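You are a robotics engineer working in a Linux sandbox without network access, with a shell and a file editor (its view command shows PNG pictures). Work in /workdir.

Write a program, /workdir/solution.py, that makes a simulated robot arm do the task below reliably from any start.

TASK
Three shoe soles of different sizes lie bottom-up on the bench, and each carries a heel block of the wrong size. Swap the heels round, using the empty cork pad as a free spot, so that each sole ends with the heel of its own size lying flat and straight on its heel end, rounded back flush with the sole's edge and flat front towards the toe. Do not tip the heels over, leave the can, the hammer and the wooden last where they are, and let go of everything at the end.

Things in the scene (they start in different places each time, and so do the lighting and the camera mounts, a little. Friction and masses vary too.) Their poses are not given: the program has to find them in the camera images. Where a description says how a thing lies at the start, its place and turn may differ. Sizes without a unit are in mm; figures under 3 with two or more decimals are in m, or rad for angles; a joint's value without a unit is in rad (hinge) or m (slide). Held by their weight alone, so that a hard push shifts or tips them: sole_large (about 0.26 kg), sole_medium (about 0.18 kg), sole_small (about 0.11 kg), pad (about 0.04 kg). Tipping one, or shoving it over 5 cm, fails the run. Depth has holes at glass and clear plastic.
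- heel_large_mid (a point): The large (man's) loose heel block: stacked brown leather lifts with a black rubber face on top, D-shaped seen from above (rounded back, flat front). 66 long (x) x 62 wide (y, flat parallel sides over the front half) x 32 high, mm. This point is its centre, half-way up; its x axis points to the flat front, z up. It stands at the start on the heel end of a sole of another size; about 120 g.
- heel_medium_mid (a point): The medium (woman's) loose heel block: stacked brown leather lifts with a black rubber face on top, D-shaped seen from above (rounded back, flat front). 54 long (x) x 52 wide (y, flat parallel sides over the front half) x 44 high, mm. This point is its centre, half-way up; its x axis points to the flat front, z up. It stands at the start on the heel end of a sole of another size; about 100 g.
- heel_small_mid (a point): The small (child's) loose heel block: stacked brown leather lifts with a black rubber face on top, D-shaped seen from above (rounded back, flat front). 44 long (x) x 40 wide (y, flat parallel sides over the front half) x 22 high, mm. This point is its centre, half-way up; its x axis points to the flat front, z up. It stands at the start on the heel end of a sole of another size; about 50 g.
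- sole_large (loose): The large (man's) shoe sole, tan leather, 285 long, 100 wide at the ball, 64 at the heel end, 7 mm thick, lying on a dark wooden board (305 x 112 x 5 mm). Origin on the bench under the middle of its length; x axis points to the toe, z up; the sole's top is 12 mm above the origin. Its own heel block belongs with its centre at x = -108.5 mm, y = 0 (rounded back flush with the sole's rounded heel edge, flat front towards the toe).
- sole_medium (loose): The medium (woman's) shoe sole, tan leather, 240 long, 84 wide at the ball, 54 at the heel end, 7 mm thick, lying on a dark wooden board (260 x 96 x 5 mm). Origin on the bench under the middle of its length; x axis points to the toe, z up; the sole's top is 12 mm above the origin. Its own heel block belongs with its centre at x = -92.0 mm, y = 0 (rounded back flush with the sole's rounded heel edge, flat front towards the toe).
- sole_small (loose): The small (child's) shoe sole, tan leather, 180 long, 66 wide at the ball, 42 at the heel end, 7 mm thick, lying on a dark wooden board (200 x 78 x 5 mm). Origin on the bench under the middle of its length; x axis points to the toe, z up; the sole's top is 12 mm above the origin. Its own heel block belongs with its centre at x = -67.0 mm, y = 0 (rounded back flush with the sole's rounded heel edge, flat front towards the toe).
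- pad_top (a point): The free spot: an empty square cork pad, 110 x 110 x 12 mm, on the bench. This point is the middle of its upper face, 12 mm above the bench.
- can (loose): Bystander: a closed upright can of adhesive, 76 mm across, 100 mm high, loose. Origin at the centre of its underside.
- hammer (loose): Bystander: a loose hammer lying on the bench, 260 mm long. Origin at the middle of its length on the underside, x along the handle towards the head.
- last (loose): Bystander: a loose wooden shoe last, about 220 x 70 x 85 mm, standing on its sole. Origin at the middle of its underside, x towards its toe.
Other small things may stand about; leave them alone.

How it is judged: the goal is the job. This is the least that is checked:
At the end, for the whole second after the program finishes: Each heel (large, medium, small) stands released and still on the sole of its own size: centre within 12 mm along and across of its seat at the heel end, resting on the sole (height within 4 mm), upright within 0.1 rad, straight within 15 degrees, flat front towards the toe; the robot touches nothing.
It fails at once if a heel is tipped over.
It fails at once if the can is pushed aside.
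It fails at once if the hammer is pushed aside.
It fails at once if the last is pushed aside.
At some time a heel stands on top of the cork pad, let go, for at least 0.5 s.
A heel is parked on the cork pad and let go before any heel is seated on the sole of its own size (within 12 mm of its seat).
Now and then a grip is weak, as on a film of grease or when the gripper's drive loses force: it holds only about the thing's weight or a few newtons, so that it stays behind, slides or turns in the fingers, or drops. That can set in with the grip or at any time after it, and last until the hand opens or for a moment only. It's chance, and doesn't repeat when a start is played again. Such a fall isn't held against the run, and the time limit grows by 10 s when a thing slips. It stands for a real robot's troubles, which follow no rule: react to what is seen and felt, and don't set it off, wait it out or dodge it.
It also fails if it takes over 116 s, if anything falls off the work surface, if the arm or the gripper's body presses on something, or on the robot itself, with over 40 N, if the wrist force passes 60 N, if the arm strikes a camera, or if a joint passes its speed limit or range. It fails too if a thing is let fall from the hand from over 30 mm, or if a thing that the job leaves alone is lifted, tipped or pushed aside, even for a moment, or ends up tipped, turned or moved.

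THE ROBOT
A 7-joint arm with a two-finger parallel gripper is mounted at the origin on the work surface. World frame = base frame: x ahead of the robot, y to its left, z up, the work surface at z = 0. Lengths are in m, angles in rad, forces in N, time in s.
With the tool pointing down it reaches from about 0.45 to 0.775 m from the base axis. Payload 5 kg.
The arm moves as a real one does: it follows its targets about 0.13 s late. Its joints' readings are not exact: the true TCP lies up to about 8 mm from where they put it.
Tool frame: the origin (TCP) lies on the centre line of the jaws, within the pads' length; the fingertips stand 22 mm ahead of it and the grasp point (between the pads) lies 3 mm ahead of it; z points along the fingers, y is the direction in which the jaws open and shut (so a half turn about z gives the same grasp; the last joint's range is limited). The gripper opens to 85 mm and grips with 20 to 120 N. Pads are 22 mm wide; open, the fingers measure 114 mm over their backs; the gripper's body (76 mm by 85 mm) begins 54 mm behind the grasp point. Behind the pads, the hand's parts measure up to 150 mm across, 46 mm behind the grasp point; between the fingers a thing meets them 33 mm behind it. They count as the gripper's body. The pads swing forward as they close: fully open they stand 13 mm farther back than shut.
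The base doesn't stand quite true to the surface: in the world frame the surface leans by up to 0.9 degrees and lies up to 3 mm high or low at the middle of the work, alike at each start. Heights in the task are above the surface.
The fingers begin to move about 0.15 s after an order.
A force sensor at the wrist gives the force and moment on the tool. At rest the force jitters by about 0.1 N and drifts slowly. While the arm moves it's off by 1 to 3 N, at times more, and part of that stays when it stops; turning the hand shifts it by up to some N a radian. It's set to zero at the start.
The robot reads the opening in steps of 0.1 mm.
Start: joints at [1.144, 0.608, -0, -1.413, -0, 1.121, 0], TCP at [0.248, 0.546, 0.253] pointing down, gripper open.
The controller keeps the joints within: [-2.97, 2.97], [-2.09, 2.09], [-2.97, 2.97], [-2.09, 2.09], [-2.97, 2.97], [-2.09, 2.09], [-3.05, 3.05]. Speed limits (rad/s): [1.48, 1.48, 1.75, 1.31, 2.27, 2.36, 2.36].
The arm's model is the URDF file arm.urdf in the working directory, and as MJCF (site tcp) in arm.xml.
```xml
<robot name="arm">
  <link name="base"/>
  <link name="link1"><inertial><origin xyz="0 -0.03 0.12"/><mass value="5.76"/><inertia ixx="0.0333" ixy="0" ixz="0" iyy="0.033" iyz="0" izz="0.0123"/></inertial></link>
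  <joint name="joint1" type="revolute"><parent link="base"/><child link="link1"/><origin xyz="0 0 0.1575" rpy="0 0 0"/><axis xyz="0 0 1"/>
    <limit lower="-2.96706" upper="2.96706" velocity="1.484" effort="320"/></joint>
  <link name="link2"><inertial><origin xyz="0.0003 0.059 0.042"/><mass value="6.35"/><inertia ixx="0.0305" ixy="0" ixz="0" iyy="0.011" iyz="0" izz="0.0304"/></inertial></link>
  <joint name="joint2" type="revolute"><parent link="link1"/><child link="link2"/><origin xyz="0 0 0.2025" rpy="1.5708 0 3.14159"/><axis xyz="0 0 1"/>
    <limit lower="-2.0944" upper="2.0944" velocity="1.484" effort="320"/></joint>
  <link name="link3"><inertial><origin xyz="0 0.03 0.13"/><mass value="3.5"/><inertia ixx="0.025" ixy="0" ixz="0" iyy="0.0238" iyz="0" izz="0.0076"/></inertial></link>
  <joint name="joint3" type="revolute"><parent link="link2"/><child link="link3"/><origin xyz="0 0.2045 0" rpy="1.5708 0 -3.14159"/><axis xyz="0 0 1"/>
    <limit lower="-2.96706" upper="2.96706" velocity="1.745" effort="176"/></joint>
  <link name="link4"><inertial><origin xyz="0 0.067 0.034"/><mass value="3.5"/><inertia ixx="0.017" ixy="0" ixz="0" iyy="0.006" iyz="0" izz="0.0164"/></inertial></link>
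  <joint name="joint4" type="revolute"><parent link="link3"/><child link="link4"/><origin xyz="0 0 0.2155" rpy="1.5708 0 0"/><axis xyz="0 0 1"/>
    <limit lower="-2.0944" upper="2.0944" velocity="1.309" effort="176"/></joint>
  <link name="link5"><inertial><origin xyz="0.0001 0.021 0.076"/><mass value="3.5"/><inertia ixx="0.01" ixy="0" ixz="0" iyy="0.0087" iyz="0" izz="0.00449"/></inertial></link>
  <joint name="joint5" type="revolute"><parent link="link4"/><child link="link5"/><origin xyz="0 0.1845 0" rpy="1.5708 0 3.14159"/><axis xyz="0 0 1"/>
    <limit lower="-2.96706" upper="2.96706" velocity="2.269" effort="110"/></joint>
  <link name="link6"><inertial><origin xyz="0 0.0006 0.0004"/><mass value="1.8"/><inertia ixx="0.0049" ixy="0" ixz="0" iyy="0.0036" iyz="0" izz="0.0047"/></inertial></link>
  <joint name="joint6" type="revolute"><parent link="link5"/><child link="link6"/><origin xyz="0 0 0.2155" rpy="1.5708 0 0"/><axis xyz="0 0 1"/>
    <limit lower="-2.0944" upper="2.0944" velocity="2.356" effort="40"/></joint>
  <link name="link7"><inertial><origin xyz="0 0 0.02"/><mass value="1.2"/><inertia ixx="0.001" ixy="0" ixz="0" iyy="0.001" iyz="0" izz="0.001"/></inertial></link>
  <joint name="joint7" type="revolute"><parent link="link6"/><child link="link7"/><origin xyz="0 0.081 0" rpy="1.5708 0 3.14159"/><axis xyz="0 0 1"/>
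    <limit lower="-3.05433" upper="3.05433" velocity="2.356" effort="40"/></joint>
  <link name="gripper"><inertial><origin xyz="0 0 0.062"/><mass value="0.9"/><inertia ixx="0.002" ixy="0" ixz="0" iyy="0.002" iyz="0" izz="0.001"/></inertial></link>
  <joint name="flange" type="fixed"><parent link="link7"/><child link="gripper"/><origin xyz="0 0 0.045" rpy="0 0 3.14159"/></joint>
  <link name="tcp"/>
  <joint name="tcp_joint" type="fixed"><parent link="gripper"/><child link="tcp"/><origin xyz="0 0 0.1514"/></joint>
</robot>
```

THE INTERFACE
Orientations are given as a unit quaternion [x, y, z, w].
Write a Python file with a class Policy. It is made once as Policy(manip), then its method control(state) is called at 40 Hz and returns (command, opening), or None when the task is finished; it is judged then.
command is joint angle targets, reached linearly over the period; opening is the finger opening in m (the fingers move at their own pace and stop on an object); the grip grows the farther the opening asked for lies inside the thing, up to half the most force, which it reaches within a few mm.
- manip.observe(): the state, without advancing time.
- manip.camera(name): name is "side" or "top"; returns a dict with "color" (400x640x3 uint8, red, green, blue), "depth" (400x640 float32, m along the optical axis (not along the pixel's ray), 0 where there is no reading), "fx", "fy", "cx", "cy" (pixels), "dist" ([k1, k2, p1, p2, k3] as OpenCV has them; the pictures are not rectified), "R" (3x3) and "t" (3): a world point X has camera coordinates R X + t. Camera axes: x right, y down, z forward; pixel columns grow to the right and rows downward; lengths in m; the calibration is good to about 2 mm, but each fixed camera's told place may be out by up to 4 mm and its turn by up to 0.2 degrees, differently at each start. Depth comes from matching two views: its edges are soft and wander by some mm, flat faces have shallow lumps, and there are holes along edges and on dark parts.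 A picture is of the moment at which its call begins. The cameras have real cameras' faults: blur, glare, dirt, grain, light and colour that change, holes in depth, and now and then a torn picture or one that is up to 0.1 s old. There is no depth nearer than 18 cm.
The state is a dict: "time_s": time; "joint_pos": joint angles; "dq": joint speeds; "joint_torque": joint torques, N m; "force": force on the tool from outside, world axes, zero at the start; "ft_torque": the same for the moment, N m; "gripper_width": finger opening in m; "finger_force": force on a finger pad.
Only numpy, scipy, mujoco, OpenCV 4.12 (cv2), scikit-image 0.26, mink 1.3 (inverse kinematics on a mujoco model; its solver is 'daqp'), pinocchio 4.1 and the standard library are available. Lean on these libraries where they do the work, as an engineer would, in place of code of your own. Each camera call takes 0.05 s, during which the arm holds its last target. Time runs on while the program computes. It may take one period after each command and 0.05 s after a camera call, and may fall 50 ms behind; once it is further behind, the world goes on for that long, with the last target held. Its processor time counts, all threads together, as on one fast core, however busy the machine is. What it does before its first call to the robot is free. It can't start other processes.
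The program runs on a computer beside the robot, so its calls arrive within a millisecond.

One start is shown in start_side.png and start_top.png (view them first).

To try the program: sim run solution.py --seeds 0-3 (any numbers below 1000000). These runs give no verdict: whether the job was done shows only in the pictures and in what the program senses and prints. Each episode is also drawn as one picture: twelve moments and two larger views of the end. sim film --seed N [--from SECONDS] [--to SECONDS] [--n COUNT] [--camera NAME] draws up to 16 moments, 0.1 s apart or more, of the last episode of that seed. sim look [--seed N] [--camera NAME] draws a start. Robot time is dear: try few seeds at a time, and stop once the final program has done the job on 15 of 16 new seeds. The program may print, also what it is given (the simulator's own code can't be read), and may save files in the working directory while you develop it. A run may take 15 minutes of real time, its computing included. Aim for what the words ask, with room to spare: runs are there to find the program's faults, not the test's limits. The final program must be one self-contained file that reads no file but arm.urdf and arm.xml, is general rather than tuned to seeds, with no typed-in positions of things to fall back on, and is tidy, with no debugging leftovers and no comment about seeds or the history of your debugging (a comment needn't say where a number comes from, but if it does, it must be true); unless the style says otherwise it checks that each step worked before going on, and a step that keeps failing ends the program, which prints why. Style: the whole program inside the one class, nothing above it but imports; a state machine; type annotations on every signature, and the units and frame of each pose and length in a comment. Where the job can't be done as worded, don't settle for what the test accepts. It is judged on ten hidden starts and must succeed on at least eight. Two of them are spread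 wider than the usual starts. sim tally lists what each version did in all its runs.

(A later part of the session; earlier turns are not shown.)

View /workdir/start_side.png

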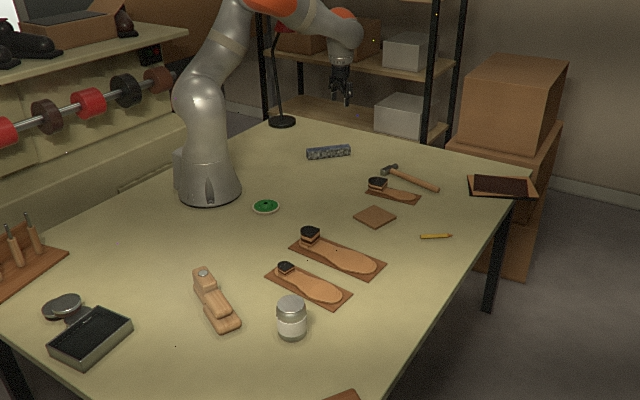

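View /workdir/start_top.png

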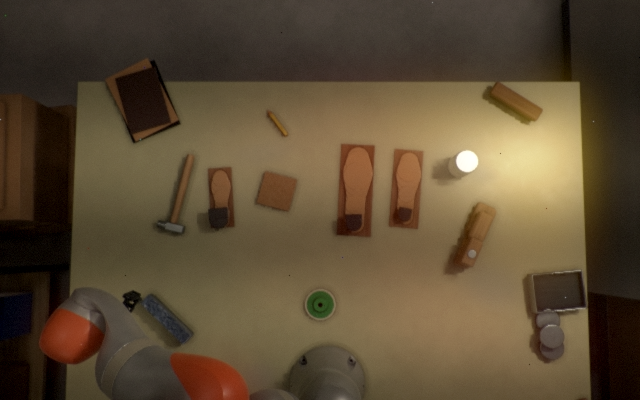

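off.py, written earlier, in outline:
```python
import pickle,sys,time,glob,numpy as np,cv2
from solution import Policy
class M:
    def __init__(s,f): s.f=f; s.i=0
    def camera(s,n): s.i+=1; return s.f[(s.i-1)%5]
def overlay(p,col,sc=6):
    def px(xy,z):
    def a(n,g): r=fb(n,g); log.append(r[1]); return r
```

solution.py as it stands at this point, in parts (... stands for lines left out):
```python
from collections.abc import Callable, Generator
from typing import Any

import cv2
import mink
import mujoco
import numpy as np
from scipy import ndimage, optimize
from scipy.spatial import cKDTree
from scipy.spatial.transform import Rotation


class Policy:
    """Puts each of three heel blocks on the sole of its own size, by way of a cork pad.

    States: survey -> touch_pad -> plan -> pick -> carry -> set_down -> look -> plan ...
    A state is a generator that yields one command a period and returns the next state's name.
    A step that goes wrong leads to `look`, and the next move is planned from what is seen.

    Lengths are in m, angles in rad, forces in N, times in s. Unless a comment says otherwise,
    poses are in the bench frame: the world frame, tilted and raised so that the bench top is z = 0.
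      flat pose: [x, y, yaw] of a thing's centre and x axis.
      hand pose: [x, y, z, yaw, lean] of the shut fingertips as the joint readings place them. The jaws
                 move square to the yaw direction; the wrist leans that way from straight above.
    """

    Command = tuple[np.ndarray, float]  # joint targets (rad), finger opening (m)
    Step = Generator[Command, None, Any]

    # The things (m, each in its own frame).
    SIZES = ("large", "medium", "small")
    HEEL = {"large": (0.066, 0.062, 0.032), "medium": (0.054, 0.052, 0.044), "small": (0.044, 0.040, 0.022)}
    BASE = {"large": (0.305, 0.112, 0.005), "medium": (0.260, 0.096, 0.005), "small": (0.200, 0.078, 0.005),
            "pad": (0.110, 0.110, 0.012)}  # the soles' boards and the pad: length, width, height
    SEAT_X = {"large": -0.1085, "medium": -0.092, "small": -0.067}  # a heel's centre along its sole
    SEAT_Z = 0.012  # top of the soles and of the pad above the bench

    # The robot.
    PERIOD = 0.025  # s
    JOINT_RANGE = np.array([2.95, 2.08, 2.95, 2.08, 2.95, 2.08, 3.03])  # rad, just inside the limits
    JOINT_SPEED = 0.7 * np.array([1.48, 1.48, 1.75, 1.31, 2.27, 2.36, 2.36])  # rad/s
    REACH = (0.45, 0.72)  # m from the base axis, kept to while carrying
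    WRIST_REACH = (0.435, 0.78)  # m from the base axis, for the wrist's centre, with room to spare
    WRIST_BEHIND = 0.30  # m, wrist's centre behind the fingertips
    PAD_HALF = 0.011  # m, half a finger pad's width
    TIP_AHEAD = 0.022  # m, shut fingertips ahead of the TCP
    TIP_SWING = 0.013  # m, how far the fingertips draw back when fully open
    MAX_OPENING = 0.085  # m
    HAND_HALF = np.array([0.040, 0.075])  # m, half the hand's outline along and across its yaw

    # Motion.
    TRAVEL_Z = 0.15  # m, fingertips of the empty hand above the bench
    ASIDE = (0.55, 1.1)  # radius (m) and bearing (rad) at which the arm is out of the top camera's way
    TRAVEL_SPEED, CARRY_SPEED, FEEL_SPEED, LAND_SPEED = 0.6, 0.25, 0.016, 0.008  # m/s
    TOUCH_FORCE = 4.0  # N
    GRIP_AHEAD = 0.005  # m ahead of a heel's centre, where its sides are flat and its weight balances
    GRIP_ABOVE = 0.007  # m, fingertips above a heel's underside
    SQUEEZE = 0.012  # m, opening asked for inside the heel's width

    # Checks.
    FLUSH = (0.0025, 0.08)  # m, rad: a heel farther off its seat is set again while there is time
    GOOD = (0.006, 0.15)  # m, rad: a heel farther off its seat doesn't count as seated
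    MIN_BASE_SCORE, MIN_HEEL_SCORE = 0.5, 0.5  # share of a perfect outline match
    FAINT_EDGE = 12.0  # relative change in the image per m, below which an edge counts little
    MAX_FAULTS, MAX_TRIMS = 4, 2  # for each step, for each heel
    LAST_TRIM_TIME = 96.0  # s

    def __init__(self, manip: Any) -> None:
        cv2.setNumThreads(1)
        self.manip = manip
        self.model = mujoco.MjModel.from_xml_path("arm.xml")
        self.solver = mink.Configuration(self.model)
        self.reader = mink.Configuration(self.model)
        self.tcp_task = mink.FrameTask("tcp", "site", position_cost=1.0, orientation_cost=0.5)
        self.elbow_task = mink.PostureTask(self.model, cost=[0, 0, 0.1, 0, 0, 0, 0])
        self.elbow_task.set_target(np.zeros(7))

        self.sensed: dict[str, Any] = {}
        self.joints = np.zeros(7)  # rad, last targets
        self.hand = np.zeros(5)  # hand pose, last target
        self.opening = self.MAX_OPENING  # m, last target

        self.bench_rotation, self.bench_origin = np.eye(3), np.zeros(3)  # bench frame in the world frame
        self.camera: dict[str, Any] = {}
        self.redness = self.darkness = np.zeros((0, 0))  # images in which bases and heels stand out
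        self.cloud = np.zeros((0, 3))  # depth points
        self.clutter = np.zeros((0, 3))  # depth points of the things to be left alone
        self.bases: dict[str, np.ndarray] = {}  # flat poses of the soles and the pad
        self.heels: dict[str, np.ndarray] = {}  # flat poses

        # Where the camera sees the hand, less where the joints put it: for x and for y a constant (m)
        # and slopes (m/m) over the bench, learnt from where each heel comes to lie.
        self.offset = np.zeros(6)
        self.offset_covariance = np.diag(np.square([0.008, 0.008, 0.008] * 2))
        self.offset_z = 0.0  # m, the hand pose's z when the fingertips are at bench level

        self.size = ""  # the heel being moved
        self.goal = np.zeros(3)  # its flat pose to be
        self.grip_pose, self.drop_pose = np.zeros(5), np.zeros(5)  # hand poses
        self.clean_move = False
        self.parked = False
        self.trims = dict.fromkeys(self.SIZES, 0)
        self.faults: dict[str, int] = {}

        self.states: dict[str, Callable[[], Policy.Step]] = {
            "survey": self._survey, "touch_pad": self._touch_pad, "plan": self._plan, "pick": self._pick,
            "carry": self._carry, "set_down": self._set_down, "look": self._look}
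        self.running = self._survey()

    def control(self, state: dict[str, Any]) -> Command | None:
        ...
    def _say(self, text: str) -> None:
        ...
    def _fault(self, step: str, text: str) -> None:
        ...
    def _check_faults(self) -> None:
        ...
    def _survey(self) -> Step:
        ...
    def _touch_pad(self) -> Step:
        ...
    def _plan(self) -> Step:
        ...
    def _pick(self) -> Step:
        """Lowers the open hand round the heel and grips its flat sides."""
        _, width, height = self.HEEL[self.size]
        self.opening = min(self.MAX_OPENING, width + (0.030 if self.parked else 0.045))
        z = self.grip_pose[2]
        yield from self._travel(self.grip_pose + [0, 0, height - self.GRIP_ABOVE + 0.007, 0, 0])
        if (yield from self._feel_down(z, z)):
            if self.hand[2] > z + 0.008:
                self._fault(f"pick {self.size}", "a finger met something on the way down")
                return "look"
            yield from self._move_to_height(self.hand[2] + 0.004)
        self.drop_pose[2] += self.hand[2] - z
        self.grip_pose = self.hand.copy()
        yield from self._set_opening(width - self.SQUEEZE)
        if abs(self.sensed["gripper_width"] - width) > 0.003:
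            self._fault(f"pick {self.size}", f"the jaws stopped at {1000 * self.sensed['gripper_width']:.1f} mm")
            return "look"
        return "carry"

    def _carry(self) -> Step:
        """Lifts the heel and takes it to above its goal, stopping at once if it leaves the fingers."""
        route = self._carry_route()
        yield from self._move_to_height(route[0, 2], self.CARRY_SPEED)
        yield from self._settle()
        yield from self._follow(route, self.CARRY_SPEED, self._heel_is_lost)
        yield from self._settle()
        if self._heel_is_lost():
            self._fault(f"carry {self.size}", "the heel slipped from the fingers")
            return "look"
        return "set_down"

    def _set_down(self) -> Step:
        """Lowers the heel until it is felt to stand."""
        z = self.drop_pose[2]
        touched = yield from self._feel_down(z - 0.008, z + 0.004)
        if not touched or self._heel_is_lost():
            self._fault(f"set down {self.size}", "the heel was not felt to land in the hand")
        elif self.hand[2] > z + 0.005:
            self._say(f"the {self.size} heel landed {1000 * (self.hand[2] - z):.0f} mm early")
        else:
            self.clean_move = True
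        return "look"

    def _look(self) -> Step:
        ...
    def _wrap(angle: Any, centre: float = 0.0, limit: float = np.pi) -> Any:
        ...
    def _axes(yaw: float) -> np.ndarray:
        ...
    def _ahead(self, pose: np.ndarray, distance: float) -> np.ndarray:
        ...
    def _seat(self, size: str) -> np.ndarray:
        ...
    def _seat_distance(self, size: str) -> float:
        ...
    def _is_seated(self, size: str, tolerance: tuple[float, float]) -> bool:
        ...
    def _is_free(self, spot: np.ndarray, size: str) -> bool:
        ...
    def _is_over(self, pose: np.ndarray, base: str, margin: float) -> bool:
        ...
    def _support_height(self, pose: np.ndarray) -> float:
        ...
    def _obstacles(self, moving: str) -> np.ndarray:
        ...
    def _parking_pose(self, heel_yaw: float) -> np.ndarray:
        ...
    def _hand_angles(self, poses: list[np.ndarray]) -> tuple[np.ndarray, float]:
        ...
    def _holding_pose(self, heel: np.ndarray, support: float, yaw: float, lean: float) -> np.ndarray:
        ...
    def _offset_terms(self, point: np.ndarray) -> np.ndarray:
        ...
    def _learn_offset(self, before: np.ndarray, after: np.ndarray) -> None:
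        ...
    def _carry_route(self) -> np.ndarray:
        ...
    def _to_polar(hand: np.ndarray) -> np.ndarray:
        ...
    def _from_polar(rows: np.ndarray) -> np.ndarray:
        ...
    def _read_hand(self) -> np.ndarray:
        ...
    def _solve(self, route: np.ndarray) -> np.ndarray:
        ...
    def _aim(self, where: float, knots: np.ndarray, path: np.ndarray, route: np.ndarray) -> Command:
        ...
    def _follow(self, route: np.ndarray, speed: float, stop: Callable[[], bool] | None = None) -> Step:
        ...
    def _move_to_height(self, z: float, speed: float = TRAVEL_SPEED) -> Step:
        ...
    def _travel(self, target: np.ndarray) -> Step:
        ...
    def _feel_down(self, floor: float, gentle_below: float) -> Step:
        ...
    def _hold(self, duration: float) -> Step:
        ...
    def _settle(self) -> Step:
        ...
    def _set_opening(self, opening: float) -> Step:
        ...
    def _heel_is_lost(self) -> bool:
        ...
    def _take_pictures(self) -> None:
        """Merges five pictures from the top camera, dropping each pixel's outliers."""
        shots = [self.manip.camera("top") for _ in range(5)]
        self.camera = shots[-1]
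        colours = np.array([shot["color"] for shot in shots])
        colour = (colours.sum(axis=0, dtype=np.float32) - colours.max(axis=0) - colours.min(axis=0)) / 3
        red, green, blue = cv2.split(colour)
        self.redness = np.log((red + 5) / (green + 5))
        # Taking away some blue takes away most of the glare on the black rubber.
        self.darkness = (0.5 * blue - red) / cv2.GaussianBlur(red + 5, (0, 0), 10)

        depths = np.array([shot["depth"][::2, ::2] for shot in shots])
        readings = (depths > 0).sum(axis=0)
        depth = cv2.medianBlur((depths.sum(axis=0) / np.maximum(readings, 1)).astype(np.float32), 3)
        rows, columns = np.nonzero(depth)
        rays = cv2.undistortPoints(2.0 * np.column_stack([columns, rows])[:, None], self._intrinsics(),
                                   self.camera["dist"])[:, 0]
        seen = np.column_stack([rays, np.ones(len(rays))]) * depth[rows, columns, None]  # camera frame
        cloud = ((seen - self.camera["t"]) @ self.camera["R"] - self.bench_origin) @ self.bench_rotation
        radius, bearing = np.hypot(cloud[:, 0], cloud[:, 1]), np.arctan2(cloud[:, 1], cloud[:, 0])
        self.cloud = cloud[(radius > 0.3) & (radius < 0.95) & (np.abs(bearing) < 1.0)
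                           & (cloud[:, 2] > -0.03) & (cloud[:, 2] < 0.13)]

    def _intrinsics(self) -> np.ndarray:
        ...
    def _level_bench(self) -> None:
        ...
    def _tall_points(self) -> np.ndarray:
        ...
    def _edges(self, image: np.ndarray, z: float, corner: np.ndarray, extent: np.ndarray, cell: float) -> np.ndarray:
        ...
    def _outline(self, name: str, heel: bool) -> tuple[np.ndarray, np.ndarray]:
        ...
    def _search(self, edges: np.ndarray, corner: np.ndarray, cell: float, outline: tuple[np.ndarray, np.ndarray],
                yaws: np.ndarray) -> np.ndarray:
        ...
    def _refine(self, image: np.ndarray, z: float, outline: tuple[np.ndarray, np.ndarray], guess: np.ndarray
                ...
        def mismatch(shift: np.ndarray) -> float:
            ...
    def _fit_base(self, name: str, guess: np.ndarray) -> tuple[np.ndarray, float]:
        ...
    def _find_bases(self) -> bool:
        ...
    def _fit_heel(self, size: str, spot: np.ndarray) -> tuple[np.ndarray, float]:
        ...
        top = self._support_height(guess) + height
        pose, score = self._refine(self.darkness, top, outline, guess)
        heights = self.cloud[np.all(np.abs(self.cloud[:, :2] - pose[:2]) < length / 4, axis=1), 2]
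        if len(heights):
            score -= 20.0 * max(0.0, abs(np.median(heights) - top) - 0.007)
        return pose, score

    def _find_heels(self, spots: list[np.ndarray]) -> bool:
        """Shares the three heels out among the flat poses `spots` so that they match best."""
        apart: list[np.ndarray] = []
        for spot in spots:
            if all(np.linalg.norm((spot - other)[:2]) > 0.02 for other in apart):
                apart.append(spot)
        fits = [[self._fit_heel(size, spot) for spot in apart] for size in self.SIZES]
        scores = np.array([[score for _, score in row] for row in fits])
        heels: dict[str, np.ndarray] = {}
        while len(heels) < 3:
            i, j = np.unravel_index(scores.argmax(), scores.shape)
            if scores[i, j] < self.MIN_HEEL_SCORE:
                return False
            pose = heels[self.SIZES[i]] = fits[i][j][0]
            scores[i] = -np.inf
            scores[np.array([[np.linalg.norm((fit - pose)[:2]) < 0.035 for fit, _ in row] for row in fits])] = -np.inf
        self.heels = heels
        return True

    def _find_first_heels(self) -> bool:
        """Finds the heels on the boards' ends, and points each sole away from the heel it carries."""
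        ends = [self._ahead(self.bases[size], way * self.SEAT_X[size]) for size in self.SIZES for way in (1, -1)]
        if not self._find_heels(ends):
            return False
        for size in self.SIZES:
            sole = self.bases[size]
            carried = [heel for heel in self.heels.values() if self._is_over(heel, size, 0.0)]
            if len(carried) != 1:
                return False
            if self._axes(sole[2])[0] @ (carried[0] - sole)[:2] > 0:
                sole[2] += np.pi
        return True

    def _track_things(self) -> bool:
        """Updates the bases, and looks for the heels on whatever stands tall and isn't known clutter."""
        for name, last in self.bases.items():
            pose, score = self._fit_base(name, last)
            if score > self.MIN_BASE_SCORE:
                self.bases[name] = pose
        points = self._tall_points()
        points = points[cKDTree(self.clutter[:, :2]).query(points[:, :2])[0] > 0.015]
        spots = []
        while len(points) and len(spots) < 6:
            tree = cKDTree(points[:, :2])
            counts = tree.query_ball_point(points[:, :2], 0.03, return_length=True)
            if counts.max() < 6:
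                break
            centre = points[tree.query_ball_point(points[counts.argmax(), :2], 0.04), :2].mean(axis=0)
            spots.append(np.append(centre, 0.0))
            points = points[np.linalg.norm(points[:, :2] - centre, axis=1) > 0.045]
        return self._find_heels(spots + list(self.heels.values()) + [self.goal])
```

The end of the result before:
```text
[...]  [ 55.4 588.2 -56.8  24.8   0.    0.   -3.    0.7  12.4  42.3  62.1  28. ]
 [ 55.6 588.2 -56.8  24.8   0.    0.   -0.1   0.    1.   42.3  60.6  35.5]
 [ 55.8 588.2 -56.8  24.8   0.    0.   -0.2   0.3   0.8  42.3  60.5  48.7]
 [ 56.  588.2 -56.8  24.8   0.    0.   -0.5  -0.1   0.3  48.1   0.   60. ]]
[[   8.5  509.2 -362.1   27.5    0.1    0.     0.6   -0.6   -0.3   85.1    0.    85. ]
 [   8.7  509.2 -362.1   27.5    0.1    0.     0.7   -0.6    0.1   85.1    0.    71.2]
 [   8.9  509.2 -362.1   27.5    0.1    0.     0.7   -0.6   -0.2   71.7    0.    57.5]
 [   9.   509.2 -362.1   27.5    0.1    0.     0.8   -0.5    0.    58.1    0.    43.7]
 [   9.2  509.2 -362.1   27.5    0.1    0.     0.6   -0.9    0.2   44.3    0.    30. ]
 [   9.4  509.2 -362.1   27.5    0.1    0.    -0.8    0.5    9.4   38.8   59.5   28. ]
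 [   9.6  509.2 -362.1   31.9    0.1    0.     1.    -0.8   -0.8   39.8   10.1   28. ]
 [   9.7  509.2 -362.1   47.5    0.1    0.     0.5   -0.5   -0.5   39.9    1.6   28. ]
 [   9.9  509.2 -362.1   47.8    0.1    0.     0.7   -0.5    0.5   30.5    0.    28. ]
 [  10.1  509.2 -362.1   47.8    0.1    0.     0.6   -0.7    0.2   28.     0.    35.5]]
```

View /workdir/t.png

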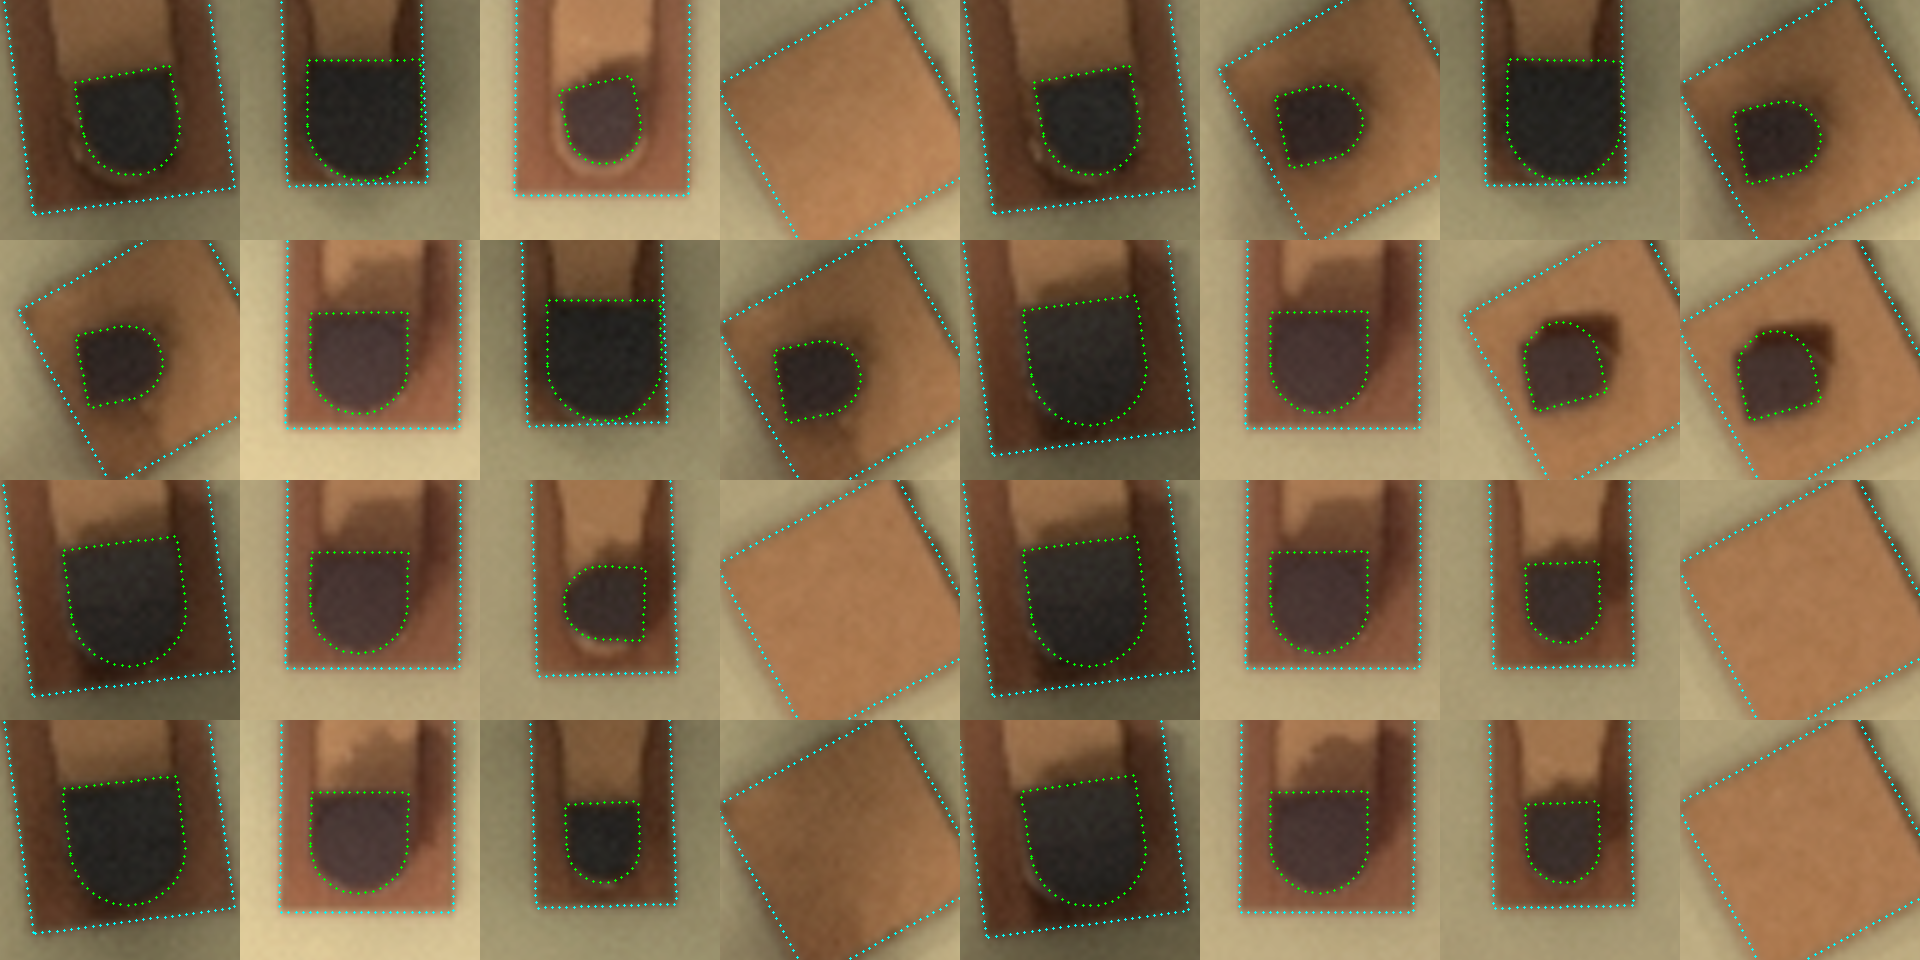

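```bash
cd /workdir; cat > ev.py <<'E'
import sys,glob,pickle,numpy as np,cv2
from off import *
cases=[]
for f in sorted(glob.glob('data/s?.pkl')+glob.glob('data/r_*_0.pkl')):
    fs=[f] if '/s' in f else sorted(glob.glob(f[:-5]+'*.pkl'))
    for i,g in enumerate(fs):
        d=pickle.load(open(g,'rb'))
        p=Policy(M(d['top']))
        if i==0: p._take_pictures(); p._level_bench(); B=p.bench_rotation,p.bench_origin
        else: p.bench_rotation,p.bench_origin=B; p._take_pictures()
        if 'heels' in d: p.heels=d['heels'];p.bases=d['bases']
        else: p._find_bases();p._find_first_heels()
        if g=='data/r_235305_3.pkl': p.heels['small'][2]-=np.pi/2
        col=np.median([x['color'] for x in d['top']],0).astype(np.float32)
        cases.append((g,p,col))
def F(name,col):
    r,g,b=cv2.split(col); n=cv2.GaussianBlur(r+5,(0,0),10)
    if name[0]=='k': return (float(name[1:])*b-r)/n
    if name[0]=='h': o=float(name[1:]); return np.log((b+o)/(r+o))
    if name[0]=='l': k=float(name[1:]); return k*np.log(b+15)-np.log(r+15)
for name in ('k0.5','k0.8','k1','h15','h40','l0.5','l0.7','l0.85'):
    out=[];sh=[]
    for g,p,col in cases:
        im=F(name,col)
        for n,h in p.heels.items():
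            o=p._outline(n,True); z=.012+p.HEEL[n][2]
            r=[p._refine(im,z,o,h+[0,0,k*np.pi/2]) for k in range(4)]
            out.append((r[0][1],r[0][1]-max(x[1] for x in r[1:]),g+n)); sh.append((r[0][0]-h)*[1000,1000,57.3])
    m=np.array([o[:2] for o in out]); k=np.argsort(m[:,1])[:4]
    print(name,'minscore',m[:,0].min().round(2),'margin',np.sort(m[:,1])[:6],np.median(m[:,1]).round(3),np.std(sh,0),[out[i][2][5:] for i in k])
E
OMP_NUM_THREADS=1 python ev.py
```

```text
k0.5 minscore 0.64 margin [-0.024  0.037  0.039  0.048  0.049  0.05 ] 0.074 [0.29  0.225 0.653] ['r_235305_3.pklsmall', 'r_88226_5.pklsmall', 'r_235305_6.pklsmall', 's5.pklmedium']
k0.8 minscore 0.65 margin [-0.     0.037  0.04   0.041  0.042  0.042] 0.066 [0.455 0.442 0.72 ] ['r_235305_3.pklsmall', 'r_88226_5.pklsmall', 'r_22409_6.pklsmall', 'r_22409_2.pklsmall']
k1 minscore 0.65 margin [0.014 0.03  0.033 0.034 0.035 0.037] 0.064 [0.598 0.761 1.178] ['r_235305_3.pklsmall', 'r_22409_5.pklsmall', 'r_88226_5.pklsmall', 'r_22409_2.pklsmall']
h15 minscore 0.37 margin [-0.082 -0.048 -0.044 -0.044 -0.044 -0.037] 0.024 [2.643 2.716 4.545] ['s4.pkllarge', 's6.pkllarge', 'r_22409_0.pklmedium', 's0.pklmedium']
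h40 minscore 0.56 margin [-0.009 -0.009 -0.006 -0.006 -0.005 -0.003] 0.041 [1.288 2.206 3.937] ['r_235305_0.pklsmall', 's1.pklsmall', 's2.pklmedium', 'r_88226_0.pklmedium']
l0.5 minscore 0.68 margin [0.017 0.03  0.03  0.036 0.039 0.039] 0.062 [0.395 0.624 1.075] ['r_235305_3.pklsmall', 'r_88226_0.pklsmall', 's2.pklsmall', 'r_88226_4.pkllarge']
l0.7 minscore 0.68 margin [0.008 0.008 0.015 0.019 0.019 0.019] 0.054 [0.746 1.322 2.876] ['r_88226_0.pklsmall', 's2.pklsmall', 'r_88226_1.pklmedium', 'r_88226_0.pklmedium']
l0.85 minscore 0.56 margin [-0.018 -0.014 -0.001 -0.001  0.     0.001] 0.038 [1.393 2.199 4.139] ['s3.pklmedium', 's6.pklmedium', 'r_88226_0.pklsmall', 's2.pklsmall']
```

```bash
cd /workdir; python - <<'E'
s=open('ev.py').read()
s=s[:s.index("for name in (")]+'''
from scipy import ndimage
def samp(p,col,xy,z):
    c=p.camera; X=np.c_[xy,np.full(len(xy),z)]@p.bench_rotation.T+p.bench_origin
    u=cv2.projectPoints(X,cv2.Rodrigues(c['R'])[0],c['t'],p._intrinsics(),c['dist'])[0].astype(np.float32)
    return cv2.remap(col,u,None,cv2.INTER_LINEAR)[:,0]
res={}
for g,p,col in cases:
    im=F('k0.7',col)
    for n,h in p.heels.items():
        o=p._outline(n,True); z=.012+p.HEEL[n][2]; L,W,_=p.HEEL[n]
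        r=[p._refine(im,z,o,h+[0,0,k*np.pi/2]) for k in range(4)]
        for ins in (.003,.004,.005):
          for sat in (10,20,40):
            v=[]
            for q,sc in r:
                top=np.median(samp(p,col,.4*o[0]@p._axes(q[2])+q[:2],z),0)
                C=np.array([[1,1],[1,-1],[-1,1],[-1,-1]])*[L/2-ins,W/2-ins]
                d=np.linalg.norm(samp(p,col,C@p._axes(q[2])+q[:2],z)-top,axis=1); d=d/(d+sat)
                v.append(d[2:].mean()-d[:2].mean())
            v=np.array(v); e=np.array([x[1] for x in r])
            for w in (.3,100):
                t=(e+w*v)/(1+w); res.setdefault((ins,sat,w),[]).append((t[0]-t[1:].max(),g[5:]+n))
for k,v in res.items():
    v.sort(); print(k,np.array([x[0] for x in v[:5]]),round(v[len(v)//2][0],3),[x[1] for x in v[:3]])
'''
open('ev2.py','w').write(s)
E
OMP_NUM_THREADS=1 python ev2.py
```

```text
(0.003, 10, 0.3) [-0.024 -0.024 -0.01  -0.005 -0.005] 0.07 ['r_235305_3.pklsmall', 'r_88226_4.pkllarge', 'r_22409_2.pklsmall']
(0.003, 10, 100) [-0.279 -0.237 -0.219 -0.197 -0.19 ] 0.031 ['r_88226_4.pkllarge', 's7.pklmedium', 's3.pklmedium']
(0.003, 20, 0.3) [-0.036 -0.029 -0.019 -0.018 -0.008] 0.069 ['r_88226_4.pkllarge', 'r_235305_3.pklsmall', 'r_22409_2.pklsmall']
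(0.003, 20, 100) [-0.33  -0.297 -0.272 -0.256 -0.232] 0.024 ['r_88226_4.pkllarge', 's7.pklmedium', 's3.pklmedium']
(0.003, 40, 0.3) [-0.033 -0.03  -0.018 -0.017 -0.005] 0.068 ['r_88226_4.pkllarge', 'r_235305_3.pklsmall', 's3.pklmedium']
(0.003, 40, 100) [-0.318 -0.309 -0.275 -0.275 -0.233] 0.024 ['r_88226_4.pkllarge', 's7.pklmedium', 's3.pklmedium']
(0.004, 10, 0.3) [-0.027 -0.02  -0.017 -0.01  -0.005] 0.082 ['r_235305_3.pklsmall', 'r_22409_5.pklsmall', 'r_22409_2.pklsmall']
(0.004, 10, 100) [-0.245 -0.217 -0.216 -0.203 -0.195] 0.079 ['r_22409_5.pklsmall', 'r_22409_2.pklsmall', 'r_88226_4.pkllarge']
(0.004, 20, 0.3) [-0.031 -0.026 -0.021 -0.018 -0.012] 0.08 ['r_235305_3.pklsmall', 'r_22409_2.pklsmall', 'r_22409_5.pklsmall']
(0.004, 20, 100) [-0.258 -0.252 -0.252 -0.251 -0.231] 0.074 ['r_22409_2.pklsmall', 'r_88226_4.pkllarge', 's7.pklmedium']
(0.004, 40, 0.3) [-0.031 -0.022 -0.015 -0.014 -0.008] 0.076 ['r_235305_3.pklsmall', 'r_22409_2.pklsmall', 'r_88226_4.pkllarge']
(0.004, 40, 100) [-0.261 -0.24  -0.239 -0.222 -0.222] 0.055 ['s7.pklmedium', 'r_22409_2.pklsmall', 'r_88226_4.pkllarge']
(0.005, 10, 0.3) [-0.036 -0.036 -0.033 -0.014 -0.007] 0.093 ['r_22409_5.pklsmall', 'r_22409_2.pklsmall', 'r_235305_3.pklsmall']
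(0.005, 10, 100) [-0.314 -0.298 -0.22  -0.216 -0.216] 0.124 ['r_22409_5.pklsmall', 'r_22409_2.pklsmall', 'r_22409_3.pklsmall']
(0.005, 20, 0.3) [-0.042 -0.037 -0.035 -0.02  -0.013] 0.093 ['r_22409_2.pklsmall', 'r_235305_3.pklsmall', 'r_22409_5.pklsmall']
(0.005, 20, 100) [-0.327 -0.311 -0.246 -0.243 -0.243] 0.108 ['r_22409_2.pklsmall', 'r_22409_5.pklsmall', 'r_22409_3.pklsmall']
(0.005, 40, 0.3) [-0.036 -0.033 -0.024 -0.014 -0.007] 0.081 ['r_235305_3.pklsmall', 'r_22409_2.pklsmall', 'r_22409_5.pklsmall']
(0.005, 40, 100) [-0.287 -0.263 -0.222 -0.222 -0.22 ] 0.078 ['r_22409_2.pklsmall', 'r_22409_5.pklsmall', 'r_22409_0.pkllarge']
```

```bash
cd /workdir; cat > ed.py <<'E'
s=open('solution.py').read()
def R(a,b):
    global s
    assert s.count(a)==1,(a,s.count(a)); s=s.replace(a,b)
R("0.5 * blue","0.7 * blue")
R("[0.008, 0.008, 0.008] * 2","[0.008, 0.012, 0.012] * 2")
R("MAX_TRIMS = 4, 2","MAX_TRIMS = 5, 2")
R("    FAINT_EDGE =","    LIKELY_BONUS = 0.05  # added to the score of a heel that faces the way it is expected to\n    FAINT_EDGE =")
R("    GRIP_AHEAD =","    FIRM_GRIP = 25.0  # N on a finger pad\n    GRIP_AHEAD =")
R('''        self.opening = min(self.MAX_OPENING, width + (0.030 if self.parked else 0.045))
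''','''        doubt = np.sqrt(self.offset_covariance.diagonal()[::3].max())  # m
        self.opening = min(self.MAX_OPENING, width + 0.025 + 3 * doubt)
''')
R("- width) > 0.003:","- width) > 0.005:")
R('''        yield from self._settle()
        yield from self._follow(route, self.CARRY_SPEED, self._heel_is_lost)
''','''        yield from self._settle()
        if self.sensed["finger_force"] < self.FIRM_GRIP and not self._heel_is_lost():
            self._fault(f"carry {self.size}", "the grip is weak; putting the heel back")
            self.goal, self.drop_pose = self.heels[self.size], self.grip_pose
            return "set_down"
        yield from self._follow(route, self.CARRY_SPEED, self._heel_is_lost)
''')
R('''        else:
            self.clean_move = True
''','''        else:
            # Wider jaws than the heel's width mean that it is held front to back.
            self.clean_move = self.sensed["gripper_width"] < self.HEEL[self.size][1] + 0.0008
''')
R('''    def _find_heels(self, spots: list[np.ndarray]) -> bool:
        """Shares the three heels out among the flat poses `spots` so that they match best."""
        apart: list[np.ndarray] = []
        for spot in spots:
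''','''    def _face_heel(self, size: str, pose: np.ndarray, likely: list[np.ndarray]) -> np.ndarray:
        """Settles which side of a heel found at a flat pose is its front. A shadow can pass for a corner,
        so a close call goes to the direction of a flat pose in `likely` near by."""
        outline, top = self._outline(size, True), self._support_height(pose) + self.HEEL[size][2]
        expected = [other[2] for other in likely if np.linalg.norm((other - pose)[:2]) < 0.035]
        fits = [self._refine(self.darkness, top, outline, np.append(pose[:2], yaw))
                for yaw in [*(pose[2] + np.arange(4) * np.pi / 2), *expected]]
        scores = [score + self.LIKELY_BONUS * any(abs(self._wrap(fit[2] - yaw)) < 0.4 for yaw in expected)
                  for fit, score in fits]
        return fits[np.argmax(scores)][0]

    def _find_heels(self, spots: list[np.ndarray], likely: list[np.ndarray]) -> bool:
        """Shares the three heels out, best match first, among the flat poses `spots` and `likely`."""
        apart: list[np.ndarray] = []
        for spot in spots + likely:
''')
R("        self.heels = heels\n","        self.heels = {size: self._face_heel(size, pose, likely) for size, pose in heels.items()}\n")
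R('''        ends = [self._ahead(self.bases[size], way * self.SEAT_X[size]) for size in self.SIZES for way in (1, -1)]
        if not self._find_heels(ends):''','''        ends = [self._ahead(self.bases[size] + [0.0, 0.0, flip], self.SEAT_X[size])
                for size in self.SIZES for flip in (0.0, np.pi)]
        if not self._find_heels([], ends):''')
R('''        return self._find_heels(spots + list(self.heels.values()) + [self.goal])''',
'''        likely = {**self.heels, self.size: self.goal} if self.clean_move else self.heels
        return self._find_heels(spots + [self.goal], list(likely.values()))''')
open('solution.py','w').write(s)
E
python ed.py; cat solution.py devtail.py > dev.py; time sim run dev.py --seeds 3-8
```

```text
seed 3: ran (76.57 s, 2.67 s of it while the program computed)
  peaks (forces smoothed over 0.04 s; joint_speed as a share of its limit): {'wrist_N': 22.09, 'joint_speed': 0.7}
  printed:
    tag 128389
    {'large': [[572.0, -127.0], 1], 'medium': [[512.0, 31.0], -5], 'small': [[575.0, 205.0], 0], 'pad': [[483.0, -378.0], 8]} {'medium': ['large'], 'large': ['small'], 'small': ['medium']}
    [ 20.9 s]   small miss [ 3.8 -1.9] 1.5deg off [0. 0. 0. 0. 0. 0.] oz 3.1 lean 3 basemove 0.8 land 1.4 w 38.5 ff 60 carryz 73
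    [ 33.3 s] set down medium: the heel was not felt to land in the hand
    [ 36.2 s]   medium miss [-1.1 -0.7] -1.9deg off [-1.8  0.6  0.2 -1.4  0.3  1.2] oz 3.1 lean 3 basemove 0.4 land -8.0 w 51.8 ff 25 carryz 60
    [ 49.5 s]   large miss [2.5 1.4] 1.4deg off [-1.8  0.6  0.2 -1.4  0.3  1.2] oz 3.1 lean 0 basemove 0.3 land -0.7 w 61.1 ff 66 carryz 48
    [ 62.5 s]   small miss [ 1.4 -1.2] -0.8deg off [-4.3 -1.1 -6.2 -0.5  0.  -2.7] oz 3.1 lean 0 basemove 0.8 land 1.2 w 38.6 ff 60 carryz 38
    [ 74.7 s]   large miss [-1.7 -0.4] 1.4deg off [-3.7  1.5 -6.  -1.  -0.6 -5.8] oz 3.1 lean 0 basemove 1.1 land 0.6 w 61.1 ff 65 carryz 48
    [ 75.3 s] done; mm off the seat: large 1.9, medium 1.2, small 2.4
seed 4: ran (74.43 s, 2.43 s of it while the program computed)
  peaks (forces smoothed over 0.04 s; joint_speed as a share of its limit): {'wrist_N': 27.5, 'joint_speed': 0.7}
  printed:
    tag 102040
    {'large': [[547.0, -392.0], -6], 'medium': [[708.0, 106.0], -5], 'small': [[550.0, 358.0], -1], 'pad': [[537.0, -132.0], 77]} {'large': ['small'], 'small': ['medium'], 'medium': ['large']}
    [ 16.7 s]   small miss [ 4.3 -6.2] -0.1deg off [0. 0. 0. 0. 0. 0.] oz 11.5 lean 0 basemove 1.6 land -0.4 w 38.6 ff 61 carryz 38
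    [ 32.0 s]   medium miss [-1.6 -1.7] 1.1deg off [-5.6  0.8  2.3  1.6 -0.2 -0.6] oz 11.5 lean 0 basemove 1.5 land 1.5 w 51.5 ff 62 carryz 60
    [ 46.7 s]   large miss [-0.5 -0.7] 0.4deg off [-5.9 -0.4 -0.9  0.9 -2.3 -6.4] oz 11.5 lean 0 basemove 1.3 land 0.1 w 61.1 ff 65 carryz 56
    [ 59.3 s]   small miss [1.1 1.1] -3.8deg off [-5.8 -1.5 -0.2  0.7 -2.  -5.1] oz 11.5 lean 0 basemove 1.4 land 1.6 w 38.8 ff 60 carryz 38
    [ 72.6 s]   medium miss [-0.2 -0.4] -0.3deg off [-5.3 -2.  -0.   1.2 -3.8 -3.9] oz 11.5 lean 0 basemove 0.2 land 0.4 w 51.4 ff 63 carryz 60
    [ 73.1 s] done; mm off the seat: large 1.0, medium 0.3, small 1.4
seed 5: ran (86.37 s, 2.42 s of it while the program computed)
  peaks (forces smoothed over 0.04 s; joint_speed as a share of its limit): {'wrist_N': 25.1, 'joint_speed': 0.7}
  printed:
    tag 99844
    {'large': [[554.0, 378.0], -3], 'medium': [[523.0, -28.0], -6], 'small': [[573.0, -170.0], -4], 'pad': [[603.0, 141.0], 26]} {'small': ['medium'], 'large': ['small'], 'medium': ['large']}
    [ 16.7 s]   small miss [4.5 4.4] 4.5deg off [0. 0. 0. 0. 0. 0.] oz 2.7 lean 1 basemove 0.2 land 2.6 w 38.3 ff 61 carryz 38
    [ 31.7 s]   medium miss [-0.3  2.8] -2.2deg off [-3.9 -0.1 -1.2  1.5  0.   0.4] oz 2.7 lean 1 basemove 0.3 land -0.8 w 51.4 ff 63 carryz 60
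    [ 46.4 s]   large miss [ 0.5 -3.6] 0.3deg off [-3.3 -5.7 -1.2  3.2 -4.3 -3.1] oz 2.7 lean 0 basemove 0.3 land 0.6 w 61.1 ff 65 carryz 48
    [ 58.7 s]   small miss [-0.5 -0.7] -2.0deg off [ -3.8  -3.1  -0.6   3.1  -2.7 -11.4] oz 2.7 lean 0 basemove 0.2 land -0.0 w 38.6 ff 61 carryz 38
    [ 70.8 s]   large miss [ 0.5 -0.2] -0.3deg off [ -4.4  -2.4  -0.4   2.8  -2.8 -10.2] oz 2.7 lean 0 basemove 0.2 land 0.7 w 61.1 ff 65 carryz 48
    [ 84.6 s]   medium miss [ 0.4 -0.5] 0.3deg off [ -4.4  -2.4  -0.3   2.7  -2.7 -10.4] oz 2.7 lean 1 basemove 0.3 land 0.4 w 51.4 ff 63 carryz 60
    [ 85.1 s] done; mm off the seat: large 0.4, medium 0.5, small 1.1
seed 6: ran (79.18 s, 2.71 s of it while the program computed)
  peaks (forces smoothed over 0.04 s; joint_speed as a share of its limit): {'wrist_N': 20.91, 'joint_speed': 0.7}
  printed:
    tag 113742
    {'large': [[566.0, 189.0], -2], 'medium': [[646.0, 22.0], -2], 'small': [[532.0, 377.0], 5], 'pad': [[583.0, -367.0], 4]} {'large': ['small'], 'medium': ['large'], 'small': ['medium']}
    [ 14.5 s] the small heel landed 8 mm early
    [ 17.0 s]   small miss [ 3.8 -1.7] 0.7deg off [0. 0. 0. 0. 0. 0.] oz 4.3 lean 0 basemove 1.2 land 7.7 w 37.8 ff 63 carryz 38
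    [ 24.6 s] carry medium: the heel slipped from the fingers
    [ 27.0 s]   medium miss [-111.6  159.4] -2.1deg off [0. 0. 0. 0. 0. 0.] oz 4.3 lean 0 basemove 1.3 land 7.7 w 37.8 ff 63 carryz 38
    [ 41.5 s]   medium miss [ 0.9 -1. ] -0.1deg off [0. 0. 0. 0. 0. 0.] oz 4.3 lean 0 basemove 0.2 land 0.2 w 51.3 ff 63 carryz 60
    [ 53.7 s]   large miss [ 0.4 -1.7] -1.1deg off [-0.   2.2 -3.4 -1.  -0.1  0.2] oz 4.3 lean 0 basemove 0.4 land -1.1 w 61.1 ff 65 carryz 48
    [ 67.9 s]   small miss [-2.6 -0.2] -1.3deg off [ 0.1  1.4 -4.7 -1.2  2.7 -4.7] oz 4.3 lean 0 basemove 0.2 land 2.8 w 38.6 ff 60 carryz 38
    [ 77.4 s]   small miss [-0.  -0.3] -0.1deg off [-2.3  1.5 -4.9 -1.4  2.6 -5. ] oz 4.3 lean 0 basemove 0.2 land 0.5 w 38.6 ff 60 carryz 38
    [ 77.9 s] done; mm off the seat: large 1.7, medium 1.3, small 0.2
seed 7: ran (93.08 s, 2.61 s of it while the program computed)
  peaks (forces smoothed over 0.04 s; joint_speed as a share of its limit): {'wrist_N': 23.32, 'joint_speed': 0.7}
  printed:
    tag 70505
    {'large': [[521.0, 170.0], -4], 'medium': [[686.0, -64.0], 4], 'small': [[488.0, -305.0], -3], 'pad': [[598.0, 328.0], 77]} {'large': ['small'], 'small': ['medium'], 'medium': ['large']}
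    [  9.4 s] carry small: the grip is weak; putting the heel back
    [ 12.1 s] set down small: the heel was not felt to land in the hand
    [ 14.9 s]   small miss [-0.5  0.8] 2.2deg off [0. 0. 0. 0. 0. 0.] oz 10.6 lean 0 basemove 0.2 land -8.0 w 39.8 ff 11 carryz 38
    [ 24.2 s] the small heel landed 5 mm early
    [ 26.7 s]   small miss [2.5 6.5] -0.3deg off [0. 0. 0. 0. 0. 0.] oz 10.6 lean 0 basemove 0.2 land 5.4 w 38.1 ff 65 carryz 38
    [ 41.3 s]   medium miss [-0.   1.1] 0.0deg off [0. 0. 0. 0. 0. 0.] oz 10.6 lean 0 basemove 0.2 land 1.5 w 51.3 ff 62 carryz 60
    [ 54.7 s]   large miss [-4.8 -3.2] -0.1deg off [-0.1 -0.4  0.5  1.1  0.1 -0.2] oz 10.6 lean 0 basemove 0.2 land 0.5 w 60.9 ff 66 carryz 48
    [ 68.4 s]   small miss [-4.3  0.3] 3.2deg off [ -2.3 -10.   -9.3   0.1   6.1  -5.1] oz 10.6 lean 0 basemove 0.1 land -1.3 w 38.6 ff 60 carryz 38
    [ 80.5 s]   large miss [0.5 0.6] -0.5deg off [-5.9 -9.6 -9.2  0.2  4.5 -5.2] oz 10.6 lean 0 basemove 0.2 land 0.6 w 60.9 ff 65 carryz 48
    [ 91.3 s]   small miss [-0.5  0.7] -1.3deg off [-5.5 -9.5 -9.1  0.5  4.6 -4.6] oz 10.6 lean 0 basemove 0.2 land 0.6 w 38.5 ff 61 carryz 38
    [ 91.8 s] done; mm off the seat: large 1.1, medium 1.0, small 1.0
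seed 8: ran (76.19 s, 2.04 s of it while the program computed)
  peaks (forces smoothed over 0.04 s; joint_speed as a share of its limit): {'wrist_N': 19.67, 'joint_speed': 0.7}
  printed:
    tag 199363
    {'large': [[528.0, 72.0], 4], 'medium': [[660.0, -165.0], -2], 'small': [[552.0, 280.0], -3], 'pad': [[486.0, -330.0], 60]} {'large': ['small'], 'medium': ['large'], 'small': ['medium']}
    [ 17.1 s]   small miss [ 1.7 -1.5] -0.2deg off [0. 0. 0. 0. 0. 0.] oz 9.0 lean 0 basemove 1.3 land -5.4 w 38.9 ff 59 carryz 38
    [ 31.8 s]   medium miss [0.9 2.1] 0.5deg off [-1.2  0.2  0.8 -0.2  0.   0.1] oz 9.0 lean 3 basemove 0.3 land 2.0 w 51.4 ff 62 carryz 60
    [ 45.5 s]   large miss [-1.4 -0.7] -0.5deg off [-2.6 -0.3 -3.1  2.3  1.9  3.2] oz 9.0 lean 3 basemove 1.2 land -0.6 w 60.9 ff 66 carryz 48
    [ 59.8 s]   small miss [ 0.9 -2.2] 1.9deg off [-1.5  3.6 -0.1  2.   4.3  3.1] oz 9.0 lean 0 basemove 0.1 land 0.4 w 38.5 ff 60 carryz 38
    [ 74.3 s]   medium miss [ 1.4 -0.2] 1.5deg off [-1.7  2.1 -0.8  1.2  1.6 -1.4] oz 9.0 lean 0 basemove 1.2 land -7.3 w 51.8 ff 14 carryz 60
    [ 74.9 s] done; mm off the seat: large 1.9, medium 1.4, small 2.3
seed 3 drawn, picture: /workdir/pics/film_19_3.png
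seed 4 drawn, picture: /workdir/pics/film_19_4.png
seed 5 drawn, picture: /workdir/pics/film_19_5.png
seed 6 drawn, picture: /workdir/pics/film_19_6.png
seed 7 drawn, picture: /workdir/pics/film_19_7.png
seed 8 drawn, picture: /workdir/pics/film_19_8.png
6 run

real	4m18.710s
user	0m0.038s
sys	0m0.009s
```

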